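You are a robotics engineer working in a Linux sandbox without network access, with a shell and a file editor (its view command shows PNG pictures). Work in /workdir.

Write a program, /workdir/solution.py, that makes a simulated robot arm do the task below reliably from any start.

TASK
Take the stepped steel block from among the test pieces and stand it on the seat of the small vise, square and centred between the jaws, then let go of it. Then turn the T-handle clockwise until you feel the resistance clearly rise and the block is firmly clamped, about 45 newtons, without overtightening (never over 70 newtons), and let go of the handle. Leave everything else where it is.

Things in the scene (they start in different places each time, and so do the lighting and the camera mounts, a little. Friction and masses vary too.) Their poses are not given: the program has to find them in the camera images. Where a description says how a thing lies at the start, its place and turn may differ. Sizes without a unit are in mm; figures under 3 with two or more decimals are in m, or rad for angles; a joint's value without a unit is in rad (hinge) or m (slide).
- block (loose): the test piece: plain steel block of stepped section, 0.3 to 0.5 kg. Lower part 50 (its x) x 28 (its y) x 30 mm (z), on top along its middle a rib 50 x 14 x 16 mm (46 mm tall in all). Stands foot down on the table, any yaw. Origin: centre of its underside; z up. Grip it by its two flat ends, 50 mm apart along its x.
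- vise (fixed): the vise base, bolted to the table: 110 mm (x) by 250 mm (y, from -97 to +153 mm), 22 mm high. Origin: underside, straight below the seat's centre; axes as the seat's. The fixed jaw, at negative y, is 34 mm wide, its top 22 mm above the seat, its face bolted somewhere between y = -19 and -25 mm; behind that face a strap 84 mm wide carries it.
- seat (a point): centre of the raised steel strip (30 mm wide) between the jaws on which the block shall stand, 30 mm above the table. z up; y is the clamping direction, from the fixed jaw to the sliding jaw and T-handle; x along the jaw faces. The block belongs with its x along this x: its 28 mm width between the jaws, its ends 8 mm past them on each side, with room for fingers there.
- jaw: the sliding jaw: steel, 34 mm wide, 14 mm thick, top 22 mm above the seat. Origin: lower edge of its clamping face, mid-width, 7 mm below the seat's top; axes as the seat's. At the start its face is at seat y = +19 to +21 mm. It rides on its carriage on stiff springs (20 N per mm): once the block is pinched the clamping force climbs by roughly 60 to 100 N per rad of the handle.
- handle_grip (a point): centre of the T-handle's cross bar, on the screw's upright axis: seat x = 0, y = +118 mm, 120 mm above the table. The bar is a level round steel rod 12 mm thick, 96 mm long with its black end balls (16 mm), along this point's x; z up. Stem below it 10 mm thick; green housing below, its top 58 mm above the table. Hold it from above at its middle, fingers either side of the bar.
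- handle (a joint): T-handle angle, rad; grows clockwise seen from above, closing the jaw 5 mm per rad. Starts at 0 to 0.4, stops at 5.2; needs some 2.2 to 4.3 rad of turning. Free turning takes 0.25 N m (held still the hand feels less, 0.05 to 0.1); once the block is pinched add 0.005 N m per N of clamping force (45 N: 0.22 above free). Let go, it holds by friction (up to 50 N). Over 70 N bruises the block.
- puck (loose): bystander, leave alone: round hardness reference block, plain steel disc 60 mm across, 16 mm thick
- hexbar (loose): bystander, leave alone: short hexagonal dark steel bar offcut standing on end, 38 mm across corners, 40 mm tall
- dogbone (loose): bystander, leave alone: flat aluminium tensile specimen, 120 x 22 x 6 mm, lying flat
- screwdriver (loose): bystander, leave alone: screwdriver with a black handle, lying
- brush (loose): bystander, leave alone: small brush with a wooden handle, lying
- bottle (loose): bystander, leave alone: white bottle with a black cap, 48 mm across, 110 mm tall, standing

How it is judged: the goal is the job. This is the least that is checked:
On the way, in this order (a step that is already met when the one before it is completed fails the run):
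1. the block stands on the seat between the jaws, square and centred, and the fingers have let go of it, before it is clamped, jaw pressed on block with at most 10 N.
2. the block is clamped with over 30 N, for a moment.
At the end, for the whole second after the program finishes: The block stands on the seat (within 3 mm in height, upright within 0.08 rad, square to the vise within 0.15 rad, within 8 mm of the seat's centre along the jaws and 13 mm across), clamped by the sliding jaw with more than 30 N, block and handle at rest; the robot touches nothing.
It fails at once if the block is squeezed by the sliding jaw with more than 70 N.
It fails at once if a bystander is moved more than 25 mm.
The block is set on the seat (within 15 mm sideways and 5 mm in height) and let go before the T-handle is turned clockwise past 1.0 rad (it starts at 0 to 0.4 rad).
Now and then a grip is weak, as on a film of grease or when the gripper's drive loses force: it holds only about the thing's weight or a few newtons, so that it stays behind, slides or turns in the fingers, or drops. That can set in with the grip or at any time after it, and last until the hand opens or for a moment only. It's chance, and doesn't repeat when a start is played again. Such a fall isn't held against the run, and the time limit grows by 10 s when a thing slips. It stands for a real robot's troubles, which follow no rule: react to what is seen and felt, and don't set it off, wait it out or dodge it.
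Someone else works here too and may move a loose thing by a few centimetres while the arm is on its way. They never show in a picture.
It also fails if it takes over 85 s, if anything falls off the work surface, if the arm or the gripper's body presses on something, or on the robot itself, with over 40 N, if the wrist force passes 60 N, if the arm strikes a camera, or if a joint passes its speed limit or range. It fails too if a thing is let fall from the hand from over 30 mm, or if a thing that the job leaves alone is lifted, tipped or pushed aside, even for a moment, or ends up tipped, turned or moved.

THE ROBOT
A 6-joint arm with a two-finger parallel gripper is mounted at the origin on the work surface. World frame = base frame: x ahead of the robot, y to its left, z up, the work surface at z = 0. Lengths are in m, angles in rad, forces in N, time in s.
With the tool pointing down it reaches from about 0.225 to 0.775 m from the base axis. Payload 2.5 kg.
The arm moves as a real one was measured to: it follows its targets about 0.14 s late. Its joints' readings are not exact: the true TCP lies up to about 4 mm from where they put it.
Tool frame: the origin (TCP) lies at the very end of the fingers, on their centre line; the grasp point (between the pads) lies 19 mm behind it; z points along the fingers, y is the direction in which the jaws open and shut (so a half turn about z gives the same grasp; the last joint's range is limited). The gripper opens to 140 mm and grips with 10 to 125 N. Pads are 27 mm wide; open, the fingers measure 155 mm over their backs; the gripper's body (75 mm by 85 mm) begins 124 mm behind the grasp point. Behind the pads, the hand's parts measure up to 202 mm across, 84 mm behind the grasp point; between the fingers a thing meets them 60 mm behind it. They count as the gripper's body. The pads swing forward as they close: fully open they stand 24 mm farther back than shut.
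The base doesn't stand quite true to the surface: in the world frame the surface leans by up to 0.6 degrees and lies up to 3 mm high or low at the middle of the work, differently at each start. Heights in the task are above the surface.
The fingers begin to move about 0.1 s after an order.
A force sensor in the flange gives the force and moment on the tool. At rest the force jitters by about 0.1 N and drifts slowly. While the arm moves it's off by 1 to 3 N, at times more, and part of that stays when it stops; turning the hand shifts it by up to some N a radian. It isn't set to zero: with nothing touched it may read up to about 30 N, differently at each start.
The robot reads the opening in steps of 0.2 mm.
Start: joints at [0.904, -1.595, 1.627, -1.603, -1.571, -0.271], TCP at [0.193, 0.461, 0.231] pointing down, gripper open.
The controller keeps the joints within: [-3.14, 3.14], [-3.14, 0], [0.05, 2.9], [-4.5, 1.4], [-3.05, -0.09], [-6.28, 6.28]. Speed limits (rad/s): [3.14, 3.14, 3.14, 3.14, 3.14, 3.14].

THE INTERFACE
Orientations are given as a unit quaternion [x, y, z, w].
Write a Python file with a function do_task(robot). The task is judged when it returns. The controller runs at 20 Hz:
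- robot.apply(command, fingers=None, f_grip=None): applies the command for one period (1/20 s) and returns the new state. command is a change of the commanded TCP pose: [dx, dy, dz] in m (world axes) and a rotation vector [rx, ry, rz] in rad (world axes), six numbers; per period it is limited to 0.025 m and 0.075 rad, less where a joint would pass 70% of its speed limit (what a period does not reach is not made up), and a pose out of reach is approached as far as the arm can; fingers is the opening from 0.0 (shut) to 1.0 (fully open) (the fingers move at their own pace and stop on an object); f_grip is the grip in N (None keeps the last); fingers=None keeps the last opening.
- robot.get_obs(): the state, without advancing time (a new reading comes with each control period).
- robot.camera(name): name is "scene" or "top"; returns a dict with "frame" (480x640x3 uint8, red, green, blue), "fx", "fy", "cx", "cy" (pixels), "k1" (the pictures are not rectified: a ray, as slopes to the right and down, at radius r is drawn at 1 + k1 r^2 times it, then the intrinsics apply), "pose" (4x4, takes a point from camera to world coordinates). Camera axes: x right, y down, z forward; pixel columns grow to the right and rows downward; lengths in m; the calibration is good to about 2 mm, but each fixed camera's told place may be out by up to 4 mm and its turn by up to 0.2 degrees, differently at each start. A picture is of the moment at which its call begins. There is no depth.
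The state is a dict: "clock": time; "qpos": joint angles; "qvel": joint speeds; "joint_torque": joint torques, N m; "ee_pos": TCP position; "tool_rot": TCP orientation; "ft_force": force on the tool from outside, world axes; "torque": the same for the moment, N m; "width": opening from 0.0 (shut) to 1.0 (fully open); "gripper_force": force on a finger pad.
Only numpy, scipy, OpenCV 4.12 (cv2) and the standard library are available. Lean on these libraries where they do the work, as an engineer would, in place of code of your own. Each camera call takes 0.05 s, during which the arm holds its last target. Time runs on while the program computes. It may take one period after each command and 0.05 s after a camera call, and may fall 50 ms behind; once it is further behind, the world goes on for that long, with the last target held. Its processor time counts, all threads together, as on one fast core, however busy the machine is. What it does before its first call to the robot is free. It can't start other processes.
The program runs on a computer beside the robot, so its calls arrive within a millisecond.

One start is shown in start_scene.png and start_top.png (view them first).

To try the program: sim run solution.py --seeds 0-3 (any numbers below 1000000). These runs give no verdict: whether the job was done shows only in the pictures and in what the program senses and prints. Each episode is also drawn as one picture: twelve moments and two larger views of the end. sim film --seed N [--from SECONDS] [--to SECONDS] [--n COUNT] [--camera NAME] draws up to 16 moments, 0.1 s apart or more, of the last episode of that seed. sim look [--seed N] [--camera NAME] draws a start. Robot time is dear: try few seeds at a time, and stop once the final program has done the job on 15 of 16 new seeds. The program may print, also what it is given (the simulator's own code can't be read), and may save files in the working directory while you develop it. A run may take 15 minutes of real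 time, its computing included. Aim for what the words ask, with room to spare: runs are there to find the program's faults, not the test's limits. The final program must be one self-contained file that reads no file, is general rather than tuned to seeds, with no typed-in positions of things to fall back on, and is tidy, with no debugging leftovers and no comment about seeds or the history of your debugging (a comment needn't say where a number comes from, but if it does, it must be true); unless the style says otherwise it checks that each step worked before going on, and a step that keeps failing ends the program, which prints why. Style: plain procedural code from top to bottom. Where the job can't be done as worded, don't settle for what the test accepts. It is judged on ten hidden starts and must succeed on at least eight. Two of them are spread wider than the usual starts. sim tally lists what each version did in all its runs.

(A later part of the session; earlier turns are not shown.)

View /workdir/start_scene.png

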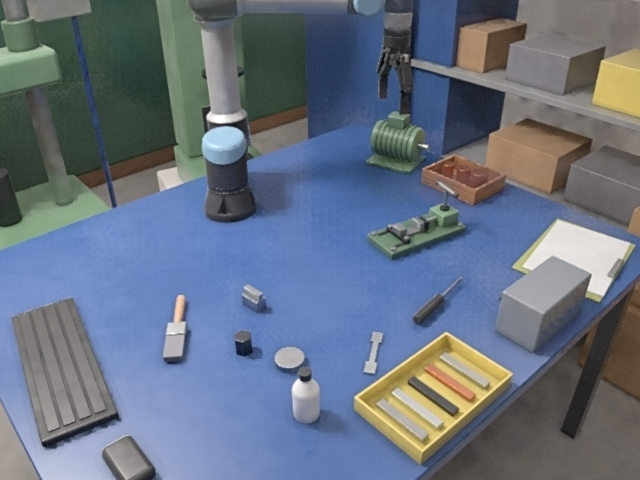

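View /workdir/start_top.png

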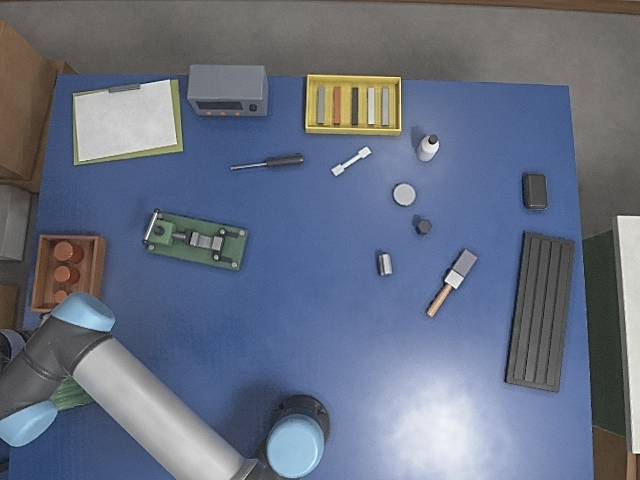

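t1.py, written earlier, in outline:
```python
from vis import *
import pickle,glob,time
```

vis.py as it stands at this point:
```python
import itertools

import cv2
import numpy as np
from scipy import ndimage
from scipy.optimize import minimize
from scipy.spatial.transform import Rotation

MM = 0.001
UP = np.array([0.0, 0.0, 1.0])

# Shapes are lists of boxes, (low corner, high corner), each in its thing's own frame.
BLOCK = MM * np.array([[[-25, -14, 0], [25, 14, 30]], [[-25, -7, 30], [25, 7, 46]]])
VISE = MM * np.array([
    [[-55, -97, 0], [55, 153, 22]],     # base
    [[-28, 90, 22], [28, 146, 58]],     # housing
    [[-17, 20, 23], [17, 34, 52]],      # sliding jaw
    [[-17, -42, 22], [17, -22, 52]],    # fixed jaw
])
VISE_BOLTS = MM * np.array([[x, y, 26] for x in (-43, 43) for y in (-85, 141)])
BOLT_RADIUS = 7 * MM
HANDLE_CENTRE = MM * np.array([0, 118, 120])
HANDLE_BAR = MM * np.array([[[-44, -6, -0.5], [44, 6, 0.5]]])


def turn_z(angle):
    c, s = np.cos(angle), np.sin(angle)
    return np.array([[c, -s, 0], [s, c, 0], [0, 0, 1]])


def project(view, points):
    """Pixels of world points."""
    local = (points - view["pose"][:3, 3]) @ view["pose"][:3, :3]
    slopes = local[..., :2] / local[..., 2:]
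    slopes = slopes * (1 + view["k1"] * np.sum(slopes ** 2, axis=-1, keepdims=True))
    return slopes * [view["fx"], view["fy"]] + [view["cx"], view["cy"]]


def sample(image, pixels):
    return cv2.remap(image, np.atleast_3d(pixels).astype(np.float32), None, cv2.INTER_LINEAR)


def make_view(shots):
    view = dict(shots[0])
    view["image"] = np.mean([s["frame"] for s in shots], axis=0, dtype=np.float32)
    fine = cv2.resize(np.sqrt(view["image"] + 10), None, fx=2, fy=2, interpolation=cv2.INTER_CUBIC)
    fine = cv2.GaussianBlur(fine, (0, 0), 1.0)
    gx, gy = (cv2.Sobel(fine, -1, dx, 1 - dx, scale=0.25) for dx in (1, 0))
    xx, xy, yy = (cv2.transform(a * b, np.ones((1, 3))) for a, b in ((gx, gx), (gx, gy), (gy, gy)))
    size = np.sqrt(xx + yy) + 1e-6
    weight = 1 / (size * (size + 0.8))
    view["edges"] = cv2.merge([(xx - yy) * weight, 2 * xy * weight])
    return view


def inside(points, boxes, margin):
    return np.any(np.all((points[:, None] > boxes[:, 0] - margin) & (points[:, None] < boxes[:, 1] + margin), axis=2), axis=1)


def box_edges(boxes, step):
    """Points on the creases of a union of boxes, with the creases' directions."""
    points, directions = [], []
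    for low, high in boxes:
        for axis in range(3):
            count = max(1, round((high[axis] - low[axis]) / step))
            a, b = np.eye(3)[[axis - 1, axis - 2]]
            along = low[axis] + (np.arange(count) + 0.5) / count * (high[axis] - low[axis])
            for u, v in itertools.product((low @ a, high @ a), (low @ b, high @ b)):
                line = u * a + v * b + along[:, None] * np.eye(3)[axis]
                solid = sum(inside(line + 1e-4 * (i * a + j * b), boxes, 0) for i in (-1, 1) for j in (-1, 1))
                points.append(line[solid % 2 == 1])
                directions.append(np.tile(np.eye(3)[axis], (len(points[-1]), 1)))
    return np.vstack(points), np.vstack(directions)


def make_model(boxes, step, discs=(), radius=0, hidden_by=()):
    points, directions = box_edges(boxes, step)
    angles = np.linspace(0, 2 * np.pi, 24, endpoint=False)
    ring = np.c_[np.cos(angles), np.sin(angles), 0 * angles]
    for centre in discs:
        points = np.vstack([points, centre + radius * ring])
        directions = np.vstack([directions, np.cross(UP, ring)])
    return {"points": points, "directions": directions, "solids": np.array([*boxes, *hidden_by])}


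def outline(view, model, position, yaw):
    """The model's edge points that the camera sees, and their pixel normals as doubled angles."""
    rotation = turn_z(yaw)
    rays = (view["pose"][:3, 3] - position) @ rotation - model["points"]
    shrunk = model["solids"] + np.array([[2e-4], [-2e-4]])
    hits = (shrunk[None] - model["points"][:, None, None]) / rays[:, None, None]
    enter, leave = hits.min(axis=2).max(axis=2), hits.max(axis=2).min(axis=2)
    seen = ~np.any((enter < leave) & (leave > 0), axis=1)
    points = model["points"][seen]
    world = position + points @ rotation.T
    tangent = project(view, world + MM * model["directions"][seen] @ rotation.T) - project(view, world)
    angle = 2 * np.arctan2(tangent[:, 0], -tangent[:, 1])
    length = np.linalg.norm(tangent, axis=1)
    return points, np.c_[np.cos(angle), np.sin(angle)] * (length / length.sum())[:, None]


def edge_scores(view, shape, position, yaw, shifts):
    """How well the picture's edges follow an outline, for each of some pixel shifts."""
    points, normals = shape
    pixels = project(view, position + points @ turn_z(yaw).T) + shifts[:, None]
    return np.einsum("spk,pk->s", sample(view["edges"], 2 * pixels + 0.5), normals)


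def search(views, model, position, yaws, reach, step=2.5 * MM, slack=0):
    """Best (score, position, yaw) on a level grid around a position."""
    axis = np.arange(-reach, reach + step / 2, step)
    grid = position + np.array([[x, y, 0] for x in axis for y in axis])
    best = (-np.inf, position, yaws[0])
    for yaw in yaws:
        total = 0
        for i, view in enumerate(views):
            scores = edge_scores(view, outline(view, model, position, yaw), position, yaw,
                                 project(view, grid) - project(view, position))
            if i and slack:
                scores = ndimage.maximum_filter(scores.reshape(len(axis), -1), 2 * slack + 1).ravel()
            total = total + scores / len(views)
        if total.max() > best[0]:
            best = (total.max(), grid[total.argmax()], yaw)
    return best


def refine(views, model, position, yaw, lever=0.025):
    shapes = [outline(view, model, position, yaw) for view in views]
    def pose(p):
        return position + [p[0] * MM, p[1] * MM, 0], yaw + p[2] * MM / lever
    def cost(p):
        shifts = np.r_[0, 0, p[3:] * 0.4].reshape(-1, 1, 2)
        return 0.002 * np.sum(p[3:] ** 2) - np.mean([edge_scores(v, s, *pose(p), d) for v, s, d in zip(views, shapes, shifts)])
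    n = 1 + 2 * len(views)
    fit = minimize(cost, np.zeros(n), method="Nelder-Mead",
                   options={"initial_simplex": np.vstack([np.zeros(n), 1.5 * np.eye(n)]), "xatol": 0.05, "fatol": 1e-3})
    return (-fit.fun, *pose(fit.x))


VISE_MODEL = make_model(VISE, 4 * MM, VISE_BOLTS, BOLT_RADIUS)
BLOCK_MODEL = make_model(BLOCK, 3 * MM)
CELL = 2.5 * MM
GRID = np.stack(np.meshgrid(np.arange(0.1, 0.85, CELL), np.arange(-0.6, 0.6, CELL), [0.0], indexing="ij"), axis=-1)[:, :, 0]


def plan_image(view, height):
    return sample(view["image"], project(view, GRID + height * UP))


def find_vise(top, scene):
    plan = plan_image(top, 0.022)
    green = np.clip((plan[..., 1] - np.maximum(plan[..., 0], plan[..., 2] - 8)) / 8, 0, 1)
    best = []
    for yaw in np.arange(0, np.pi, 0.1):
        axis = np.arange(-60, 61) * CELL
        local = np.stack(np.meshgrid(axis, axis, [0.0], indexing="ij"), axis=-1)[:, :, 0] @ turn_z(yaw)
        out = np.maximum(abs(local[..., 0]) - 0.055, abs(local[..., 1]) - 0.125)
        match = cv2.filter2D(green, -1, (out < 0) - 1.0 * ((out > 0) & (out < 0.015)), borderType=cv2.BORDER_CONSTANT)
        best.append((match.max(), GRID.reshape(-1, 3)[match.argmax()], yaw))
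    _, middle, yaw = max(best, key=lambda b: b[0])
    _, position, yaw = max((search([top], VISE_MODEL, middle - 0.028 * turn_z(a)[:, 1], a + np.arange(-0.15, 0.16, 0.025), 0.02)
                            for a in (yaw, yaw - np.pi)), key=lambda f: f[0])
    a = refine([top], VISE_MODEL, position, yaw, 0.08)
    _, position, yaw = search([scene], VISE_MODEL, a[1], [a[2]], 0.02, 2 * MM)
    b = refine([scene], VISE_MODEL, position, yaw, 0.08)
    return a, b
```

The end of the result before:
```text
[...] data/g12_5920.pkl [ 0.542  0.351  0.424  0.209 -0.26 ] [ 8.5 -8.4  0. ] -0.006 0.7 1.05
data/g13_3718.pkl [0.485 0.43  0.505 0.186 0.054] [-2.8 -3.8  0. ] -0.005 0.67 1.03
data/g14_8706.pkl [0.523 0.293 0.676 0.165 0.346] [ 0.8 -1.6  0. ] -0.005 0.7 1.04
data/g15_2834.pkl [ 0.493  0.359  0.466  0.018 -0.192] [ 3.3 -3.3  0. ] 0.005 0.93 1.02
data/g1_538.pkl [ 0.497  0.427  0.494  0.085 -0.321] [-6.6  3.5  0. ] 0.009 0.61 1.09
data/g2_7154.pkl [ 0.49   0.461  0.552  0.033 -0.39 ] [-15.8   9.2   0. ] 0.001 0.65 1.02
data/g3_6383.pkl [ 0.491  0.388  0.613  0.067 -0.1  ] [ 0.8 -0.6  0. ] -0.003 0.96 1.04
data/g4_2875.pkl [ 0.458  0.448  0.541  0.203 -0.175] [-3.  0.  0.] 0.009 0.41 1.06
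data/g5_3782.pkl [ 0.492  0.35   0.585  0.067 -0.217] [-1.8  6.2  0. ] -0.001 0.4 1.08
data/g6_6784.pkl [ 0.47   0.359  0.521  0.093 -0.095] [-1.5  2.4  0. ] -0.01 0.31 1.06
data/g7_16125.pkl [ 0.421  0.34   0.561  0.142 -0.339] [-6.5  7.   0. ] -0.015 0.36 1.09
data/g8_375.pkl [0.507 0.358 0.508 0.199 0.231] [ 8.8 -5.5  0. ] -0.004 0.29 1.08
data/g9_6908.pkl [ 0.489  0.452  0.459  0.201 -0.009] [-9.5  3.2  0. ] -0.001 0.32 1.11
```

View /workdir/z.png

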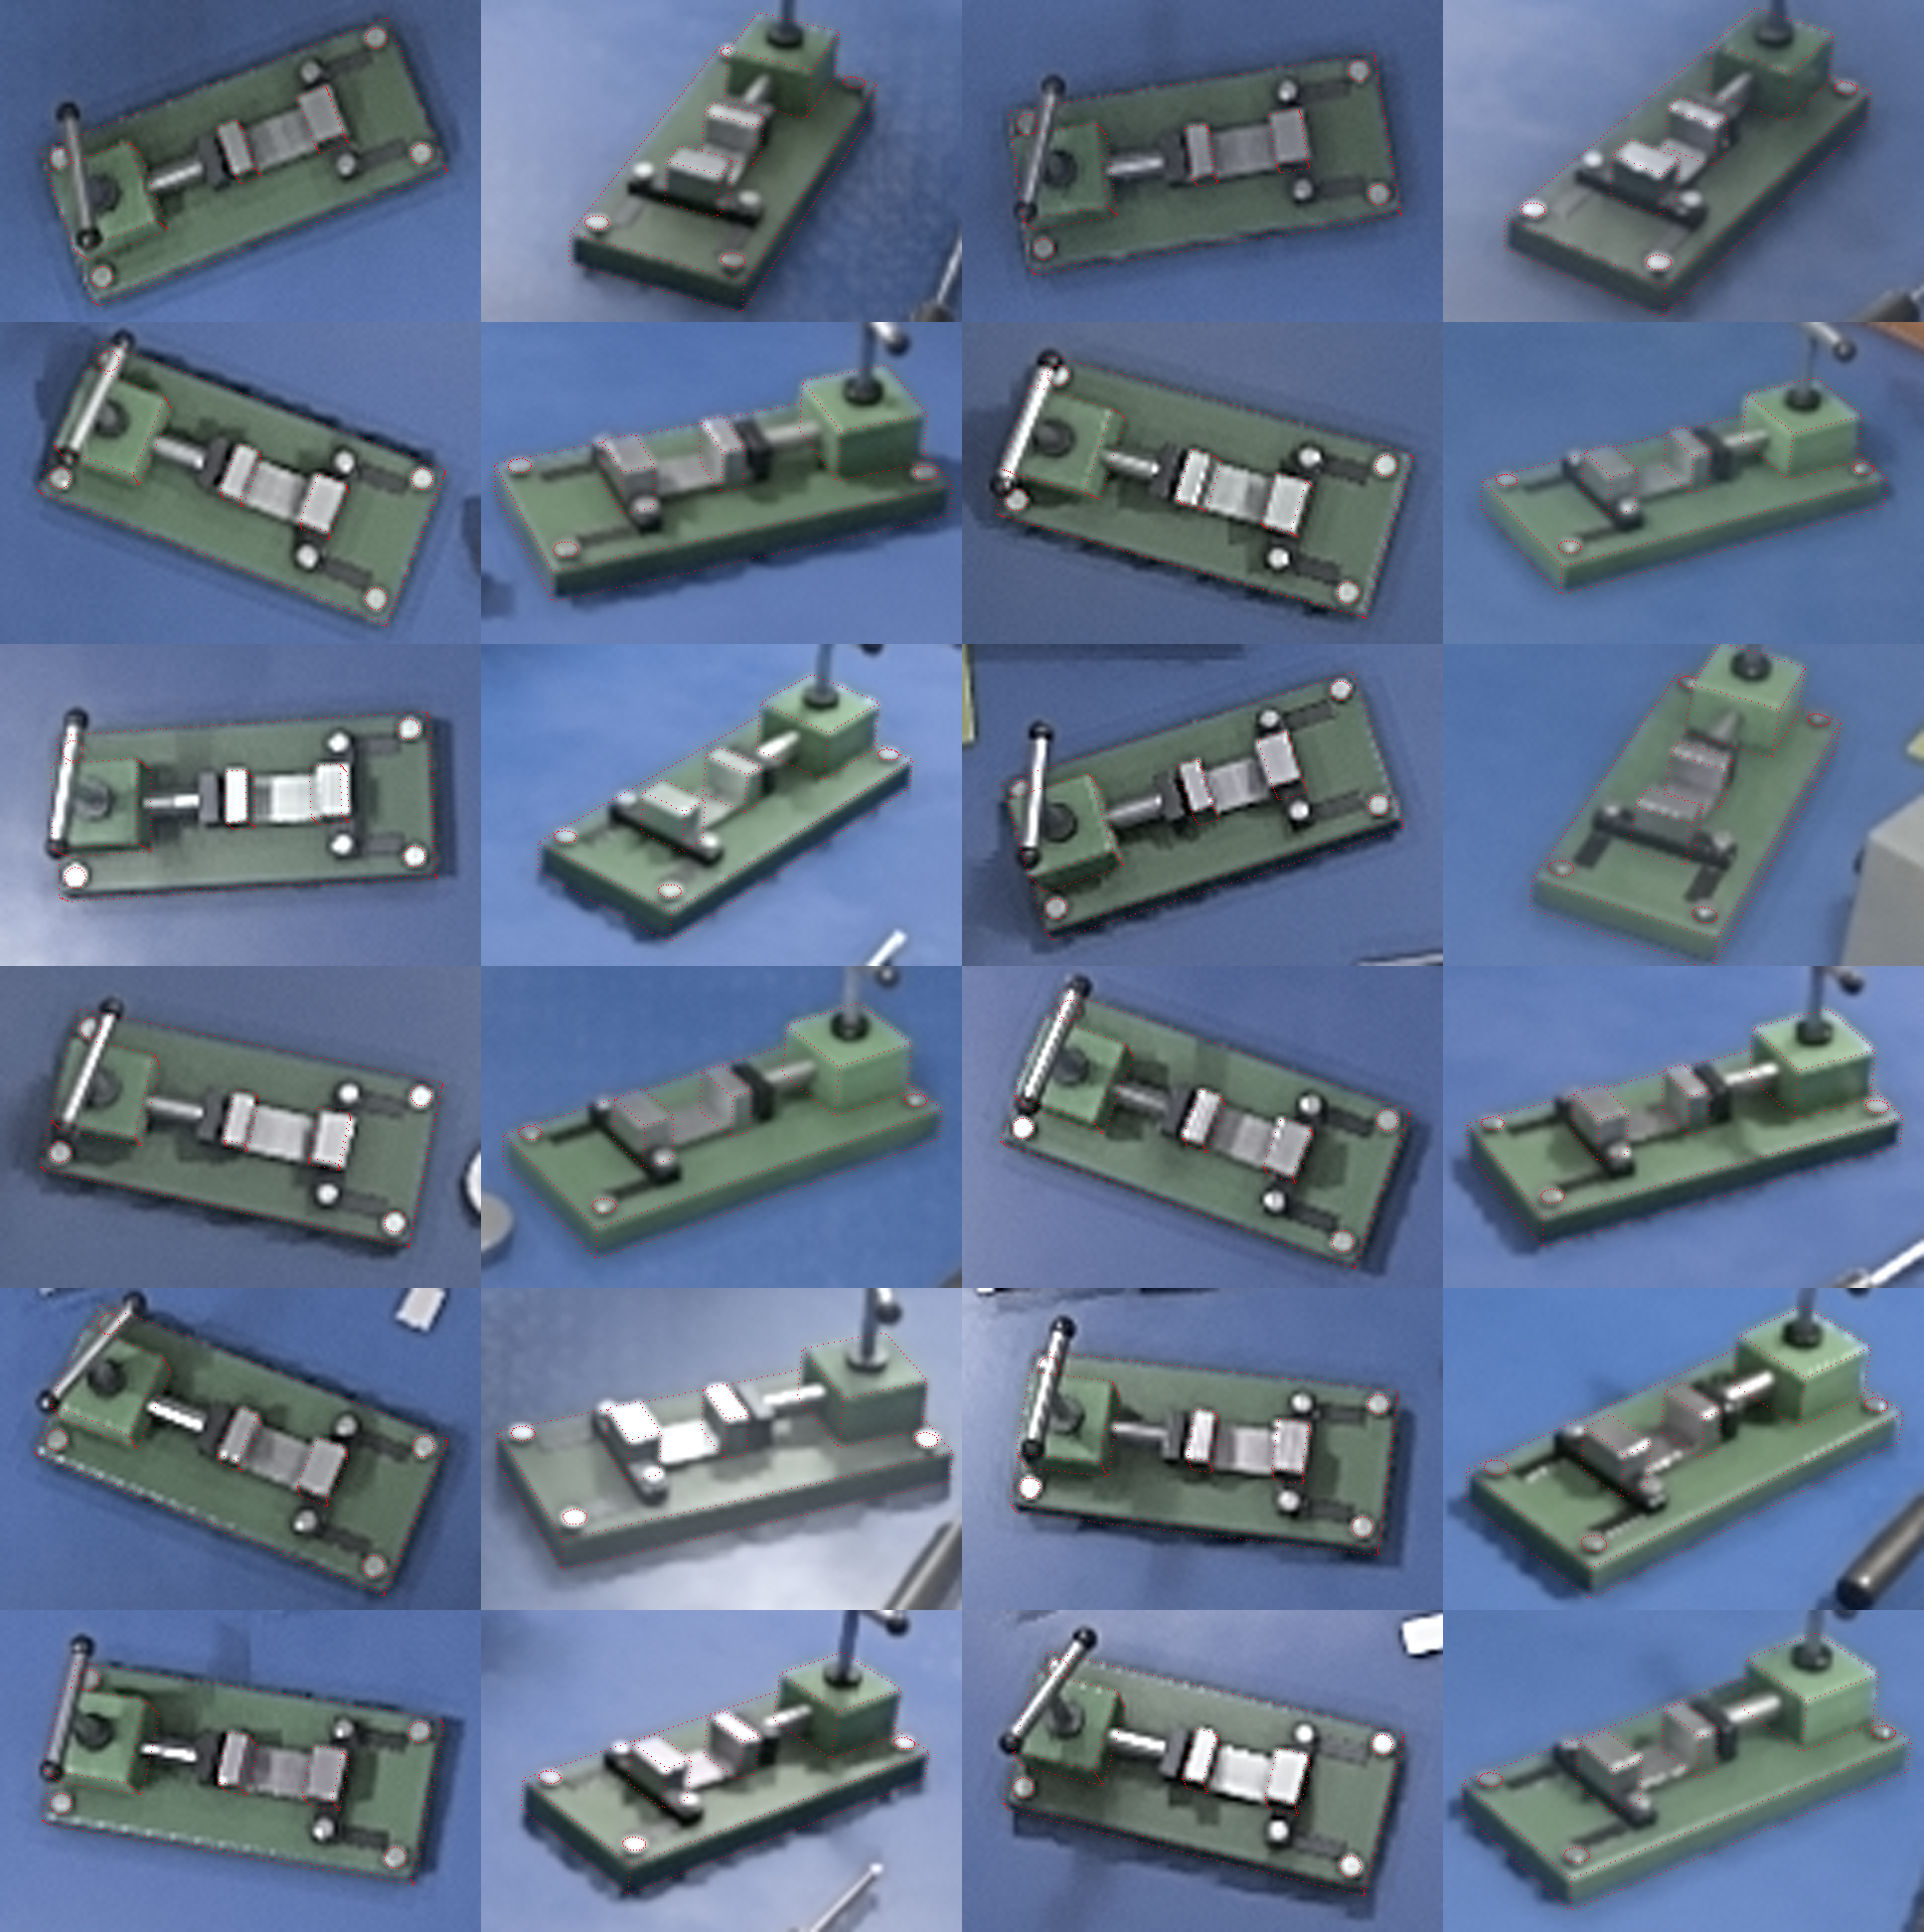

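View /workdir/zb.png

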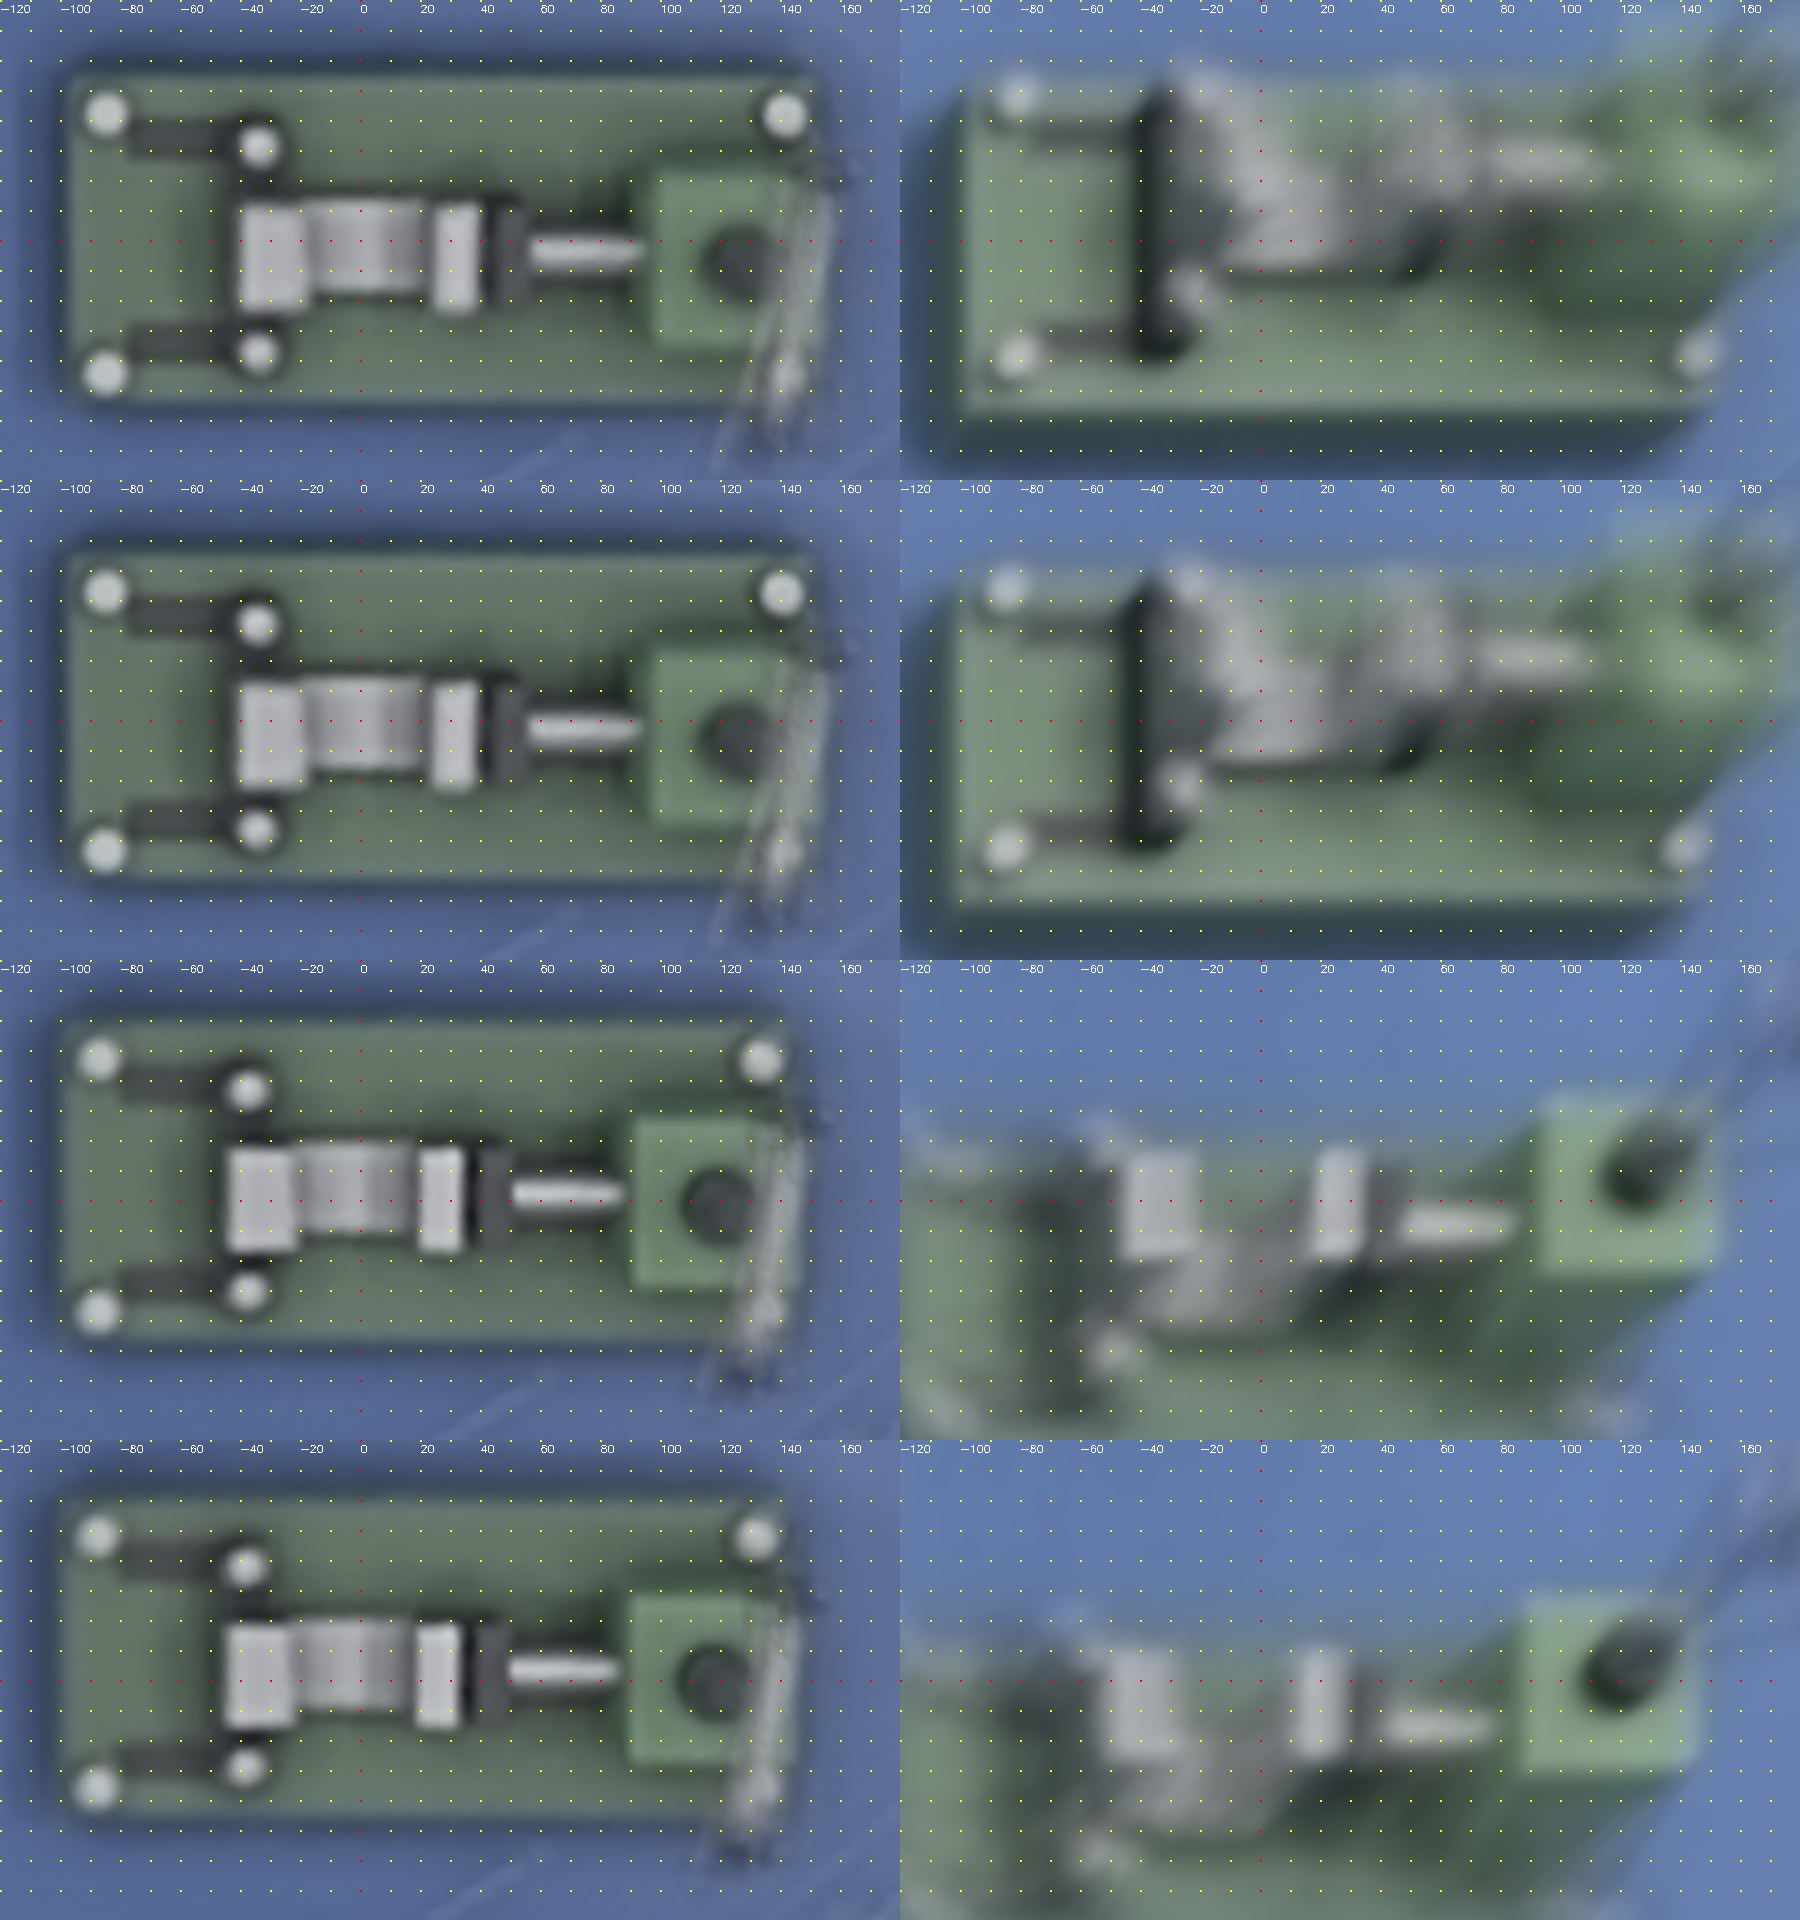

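```bash
cd /workdir; python3 - <<'E'
s=open('vis.py').read()
s=s.replace("[[-17, -42, 22]","[[-17, -44, 22]")
s=s[:s.index("    a = refine([top], VISE_MODEL")]+'''    top_fit = refine([top], VISE_MODEL, position, yaw, 0.08)
    _, position, yaw = search([scene], VISE_MODEL, top_fit[1], [top_fit[2]], 0.026, 2 * MM)
    scene_fit = refine([scene], VISE_MODEL, position, yaw, 0.08)
    rows, sides = [1.4 * UP[None]], [[0.0]]
    for view, (_, position, _) in ((top, top_fit), (scene, scene_fit)):
        ray = position - view["pose"][:3, 3]
        rows.append(np.eye(3) - np.outer(ray, ray) / (ray @ ray))
        sides.append(rows[-1] @ position)
    origin = np.linalg.lstsq(np.vstack(rows), np.concatenate(sides), rcond=None)[0]
    for view, (_, position, _) in ((top, top_fit), (scene, scene_fit)):
        view["pose"] = view["pose"].copy()
        view["pose"][:3, 3] += origin - position
    return origin, (2*top_fit[2]+scene_fit[2])/3

def clutter_map(top):
    """Plan of what is not bare table."""
    plan = plan_image(top, 0.025).astype(np.uint8)
    table = cv2.medianBlur(plan, 51).astype(np.float32) + 10
    ratio = np.log((cv2.GaussianBlur(plan, (0, 0), 0.7) + 10.0) / table)
    return (ratio[..., 0] - ratio[..., 2] > 0.25) | (ratio[..., 0] > 0.25) | (ratio[..., 2] < -0.6)

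def block_candidates(clutter, origin, yaw):
    local = (GRID - origin) @ turn_z(yaw)
    reach = np.linalg.norm(GRID, axis=-1)
    heat = -ndimage.gaussian_laplace(clutter.astype(float), 0.014 / CELL)
    peaks = (heat == ndimage.maximum_filter(heat, 13)) & (reach > 0.22) & (reach < 0.8) & (heat > 0.003)
    return GRID[peaks][np.argsort(-heat[peaks])] + origin[2] * UP, np.sort(heat[peaks])[::-1]
'''
open('vis.py','w').write(s)
E
cat > t2.py <<'E'
from t1 import *
ims=[];cl=[]
for f in fs:
    cs=pickle.load(open(f,'rb'))[1]
    top,scene=make_view(cs['top']),make_view(cs['scene'])
    o,y=find_vise(top,scene);t=time.process_time()
    c=clutter_map(top);P,h=block_candidates(c,o,y)
    r=[search([top,scene],BLOCK_MODEL,p,np.arange(0,np.pi,np.pi/18),0.0125) for p in P]
    idx=np.argsort([-a[0] for a in r])[:3]
    rr=[refine([top,scene],BLOCK_MODEL,*r[i][1:]) for i in idx]
    b=max(rr,key=lambda a:a[0])
    bar=make_model(HANDLE_BAR,3*MM)
    hs=search([top],bar,o+turn_z(y)@HANDLE_CENTRE,y-np.arange(-.2,.6,.02),0.002,0.001)
    st=[refine([v],BLOCK_MODEL,*b[1:]) for v in (top,scene)]
    print(f,round(o[2]*1e3,1),len(P),idx,h[idx[0]].round(4),np.round([r[i][0] for i in idx],2),np.round([a[0] for a in rr],2),b[1].round(3),[(round(s[0],2),((s[1]-b[1])[:2]*1e3).round(1).tolist(),round(s[2]-b[2],3)) for s in st],'H',round(hs[0],2),round(y-hs[2],2),round(time.process_time()-t,2))
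    ims.append(np.hstack([overlay(v,BLOCK_MODEL,*b[1:],19,19,6) for v in (top,scene)]))
    im=plan_image(top,.025).astype('u1')[...,::-1].copy();im[c]=im[c]*.4+[0,150,150]
    for p in P: cv2.circle(im,(int((p[1]+.6)/CELL),int((p[0]-.1)/CELL)),3,(0,0,255),-1)
    cl.append(im[::-1,::-1])
cv2.imwrite('zb.png',np.vstack([np.hstack(ims[i*4:i*4+4]) for i in range(4)]))
cv2.imwrite('z.png',np.vstack([np.hstack(cl[i*4:i*4+4]) for i in range(4)]))
E
OMP_NUM_THREADS=1 python3 t2.py | sed 's/np.float64//g'
```

View /workdir/z.png

View /workdir/zb.png

```text
data/g0_1868.pkl -1.2 35 [ 1  5 21] 0.0211 [0.46 0.25 0.25] [0.49 0.26 0.26] [ 0.477 -0.079 -0.001] [((0.5), [0.0, -0.0], (-0.002)), ((0.49), [0.9, 0.0], (0.028))] H 0.35 0.18 1.51
data/g10_4683.pkl 0.5 37 [ 2 21 18] 0.0205 [0.46 0.24 0.23] [0.49 0.25 0.24] [ 0.517 -0.379  0.   ] [((0.39), [0.0, 0.0], (0.0)), ((0.61), [-0.6, 0.2], (-0.002))] H 0.39 0.28 1.6
data/g11_10506.pkl -0.9 39 [3 7 5] 0.0203 [0.4  0.29 0.26] [0.5  0.31 0.28] [ 0.548 -0.34  -0.001] [((0.6), [0.1, -0.1], (-0.007)), ((0.41), [-1.0, 0.7], (-0.003))] H 0.4 0.02 1.66
data/g12_5920.pkl -1.7 38 [ 1  3 24] 0.0204 [0.45 0.26 0.24] [0.5  0.28 0.25] [ 0.503 -0.091 -0.002] [((0.59), [-0.0, -0.7], (-0.014)), ((0.45), [-2.4, 3.1], (0.02))] H 0.59 0.06 1.73
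data/g13_3718.pkl 0.1 37 [1 7 8] 0.0205 [0.5  0.26 0.23] [0.54 0.27 0.26] [ 0.598 -0.232  0.   ] [((0.58), [-0.5, -0.2], (0.017)), ((0.51), [1.4, -0.8], (-0.013))] H 0.46 0.08 1.59
data/g14_8706.pkl -0.1 40 [ 4  5 24] 0.0198 [0.45 0.26 0.25] [0.48 0.26 0.25] [ 0.434 -0.335 -0.   ] [((0.52), [0.0, 0.0], (-0.003)), ((0.45), [-1.2, 0.2], (0.008))] H 0.52 0.32 1.71
data/g15_2834.pkl -0.7 32 [ 3  4 15] 0.0192 [0.45 0.28 0.26] [0.49 0.28 0.28] [ 0.662 -0.116 -0.001] [((0.65), [-0.1, 0.1], (-0.009)), ((0.33), [0.9, -0.0], (0.008))] H 0.42 0.14 1.41
data/g1_538.pkl 1.1 37 [1 7 6] 0.0205 [0.35 0.26 0.25] [0.4  0.27 0.26] [ 0.515 -0.229  0.001] [((0.52), [-0.2, 0.7], (0.031)), ((0.38), [4.6, -5.1], (0.005))] H 0.46 -0.06 1.6
data/g2_7154.pkl 2.9 40 [ 1  9 11] 0.0204 [0.34 0.29 0.26] [0.41 0.3  0.28] [ 0.588 -0.328  0.003] [((0.39), [0.2, 0.4], (-0.004)), ((0.51), [-1.3, -2.9], (0.002))] H 0.45 0.22 1.73
data/g3_6383.pkl -0.2 37 [ 2  7 21] 0.021 [0.36 0.29 0.25] [0.45 0.3  0.28] [ 0.389 -0.389 -0.   ] [((0.56), [-0.1, -0.1], (-0.002)), ((0.48), [6.9, -0.6], (0.008))] H 0.51 0.1 1.59
data/g4_2875.pkl 0.4 36 [ 2  8 26] 0.0207 [0.32 0.27 0.25] [0.36 0.29 0.27] [ 0.389 -0.237  0.   ] [((0.56), [0.3, 0.2], (-0.02)), ((0.18), [0.7, -0.6], (0.081))] H 0.5 -0.06 1.66
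data/g5_3782.pkl 0.8 33 [ 2 20 10] 0.0202 [0.39 0.26 0.25] [0.47 0.27 0.3 ] [ 0.398 -0.287  0.001] [((0.57), [0.4, 0.5], (0.018)), ((0.44), [1.1, -4.0], (-0.007))] H 0.48 0.22 1.73
data/g6_6784.pkl 0.4 38 [0 3 9] 0.0205 [0.51 0.25 0.24] [0.59 0.26 0.25] [ 0.412 -0.326  0.   ] [((0.66), [0.2, 0.1], (0.009)), ((0.53), [-0.4, 0.0], (0.0))] H 0.41 0.18 1.69
data/g7_16125.pkl 1.4 36 [ 1  7 26] 0.021 [0.43 0.31 0.24] [0.49 0.32 0.25] [ 0.482 -0.368  0.001] [((0.51), [0.1, 0.6], (-0.02)), ((0.49), [0.6, -2.0], (0.002))] H 0.43 0.04 1.55
data/g8_375.pkl -1.5 41 [2 8 6] 0.02 [0.39 0.3  0.29] [0.42 0.31 0.3 ] [ 0.401 -0.268 -0.001] [((0.5), [-0.2, -1.4], (0.035)), ((0.37), [1.1, 1.8], (-0.041))] H 0.49 0.16 1.88
data/g9_6908.pkl 1.5 38 [ 1  6 26] 0.0206 [0.5  0.25 0.25] [0.51 0.26 0.27] [ 0.658 -0.252  0.001] [((0.64), [-3.3, 3.0], (0.032)), ((0.69), [1.0, 0.2], (0.02))] H 0.45 0.24 2.63
```

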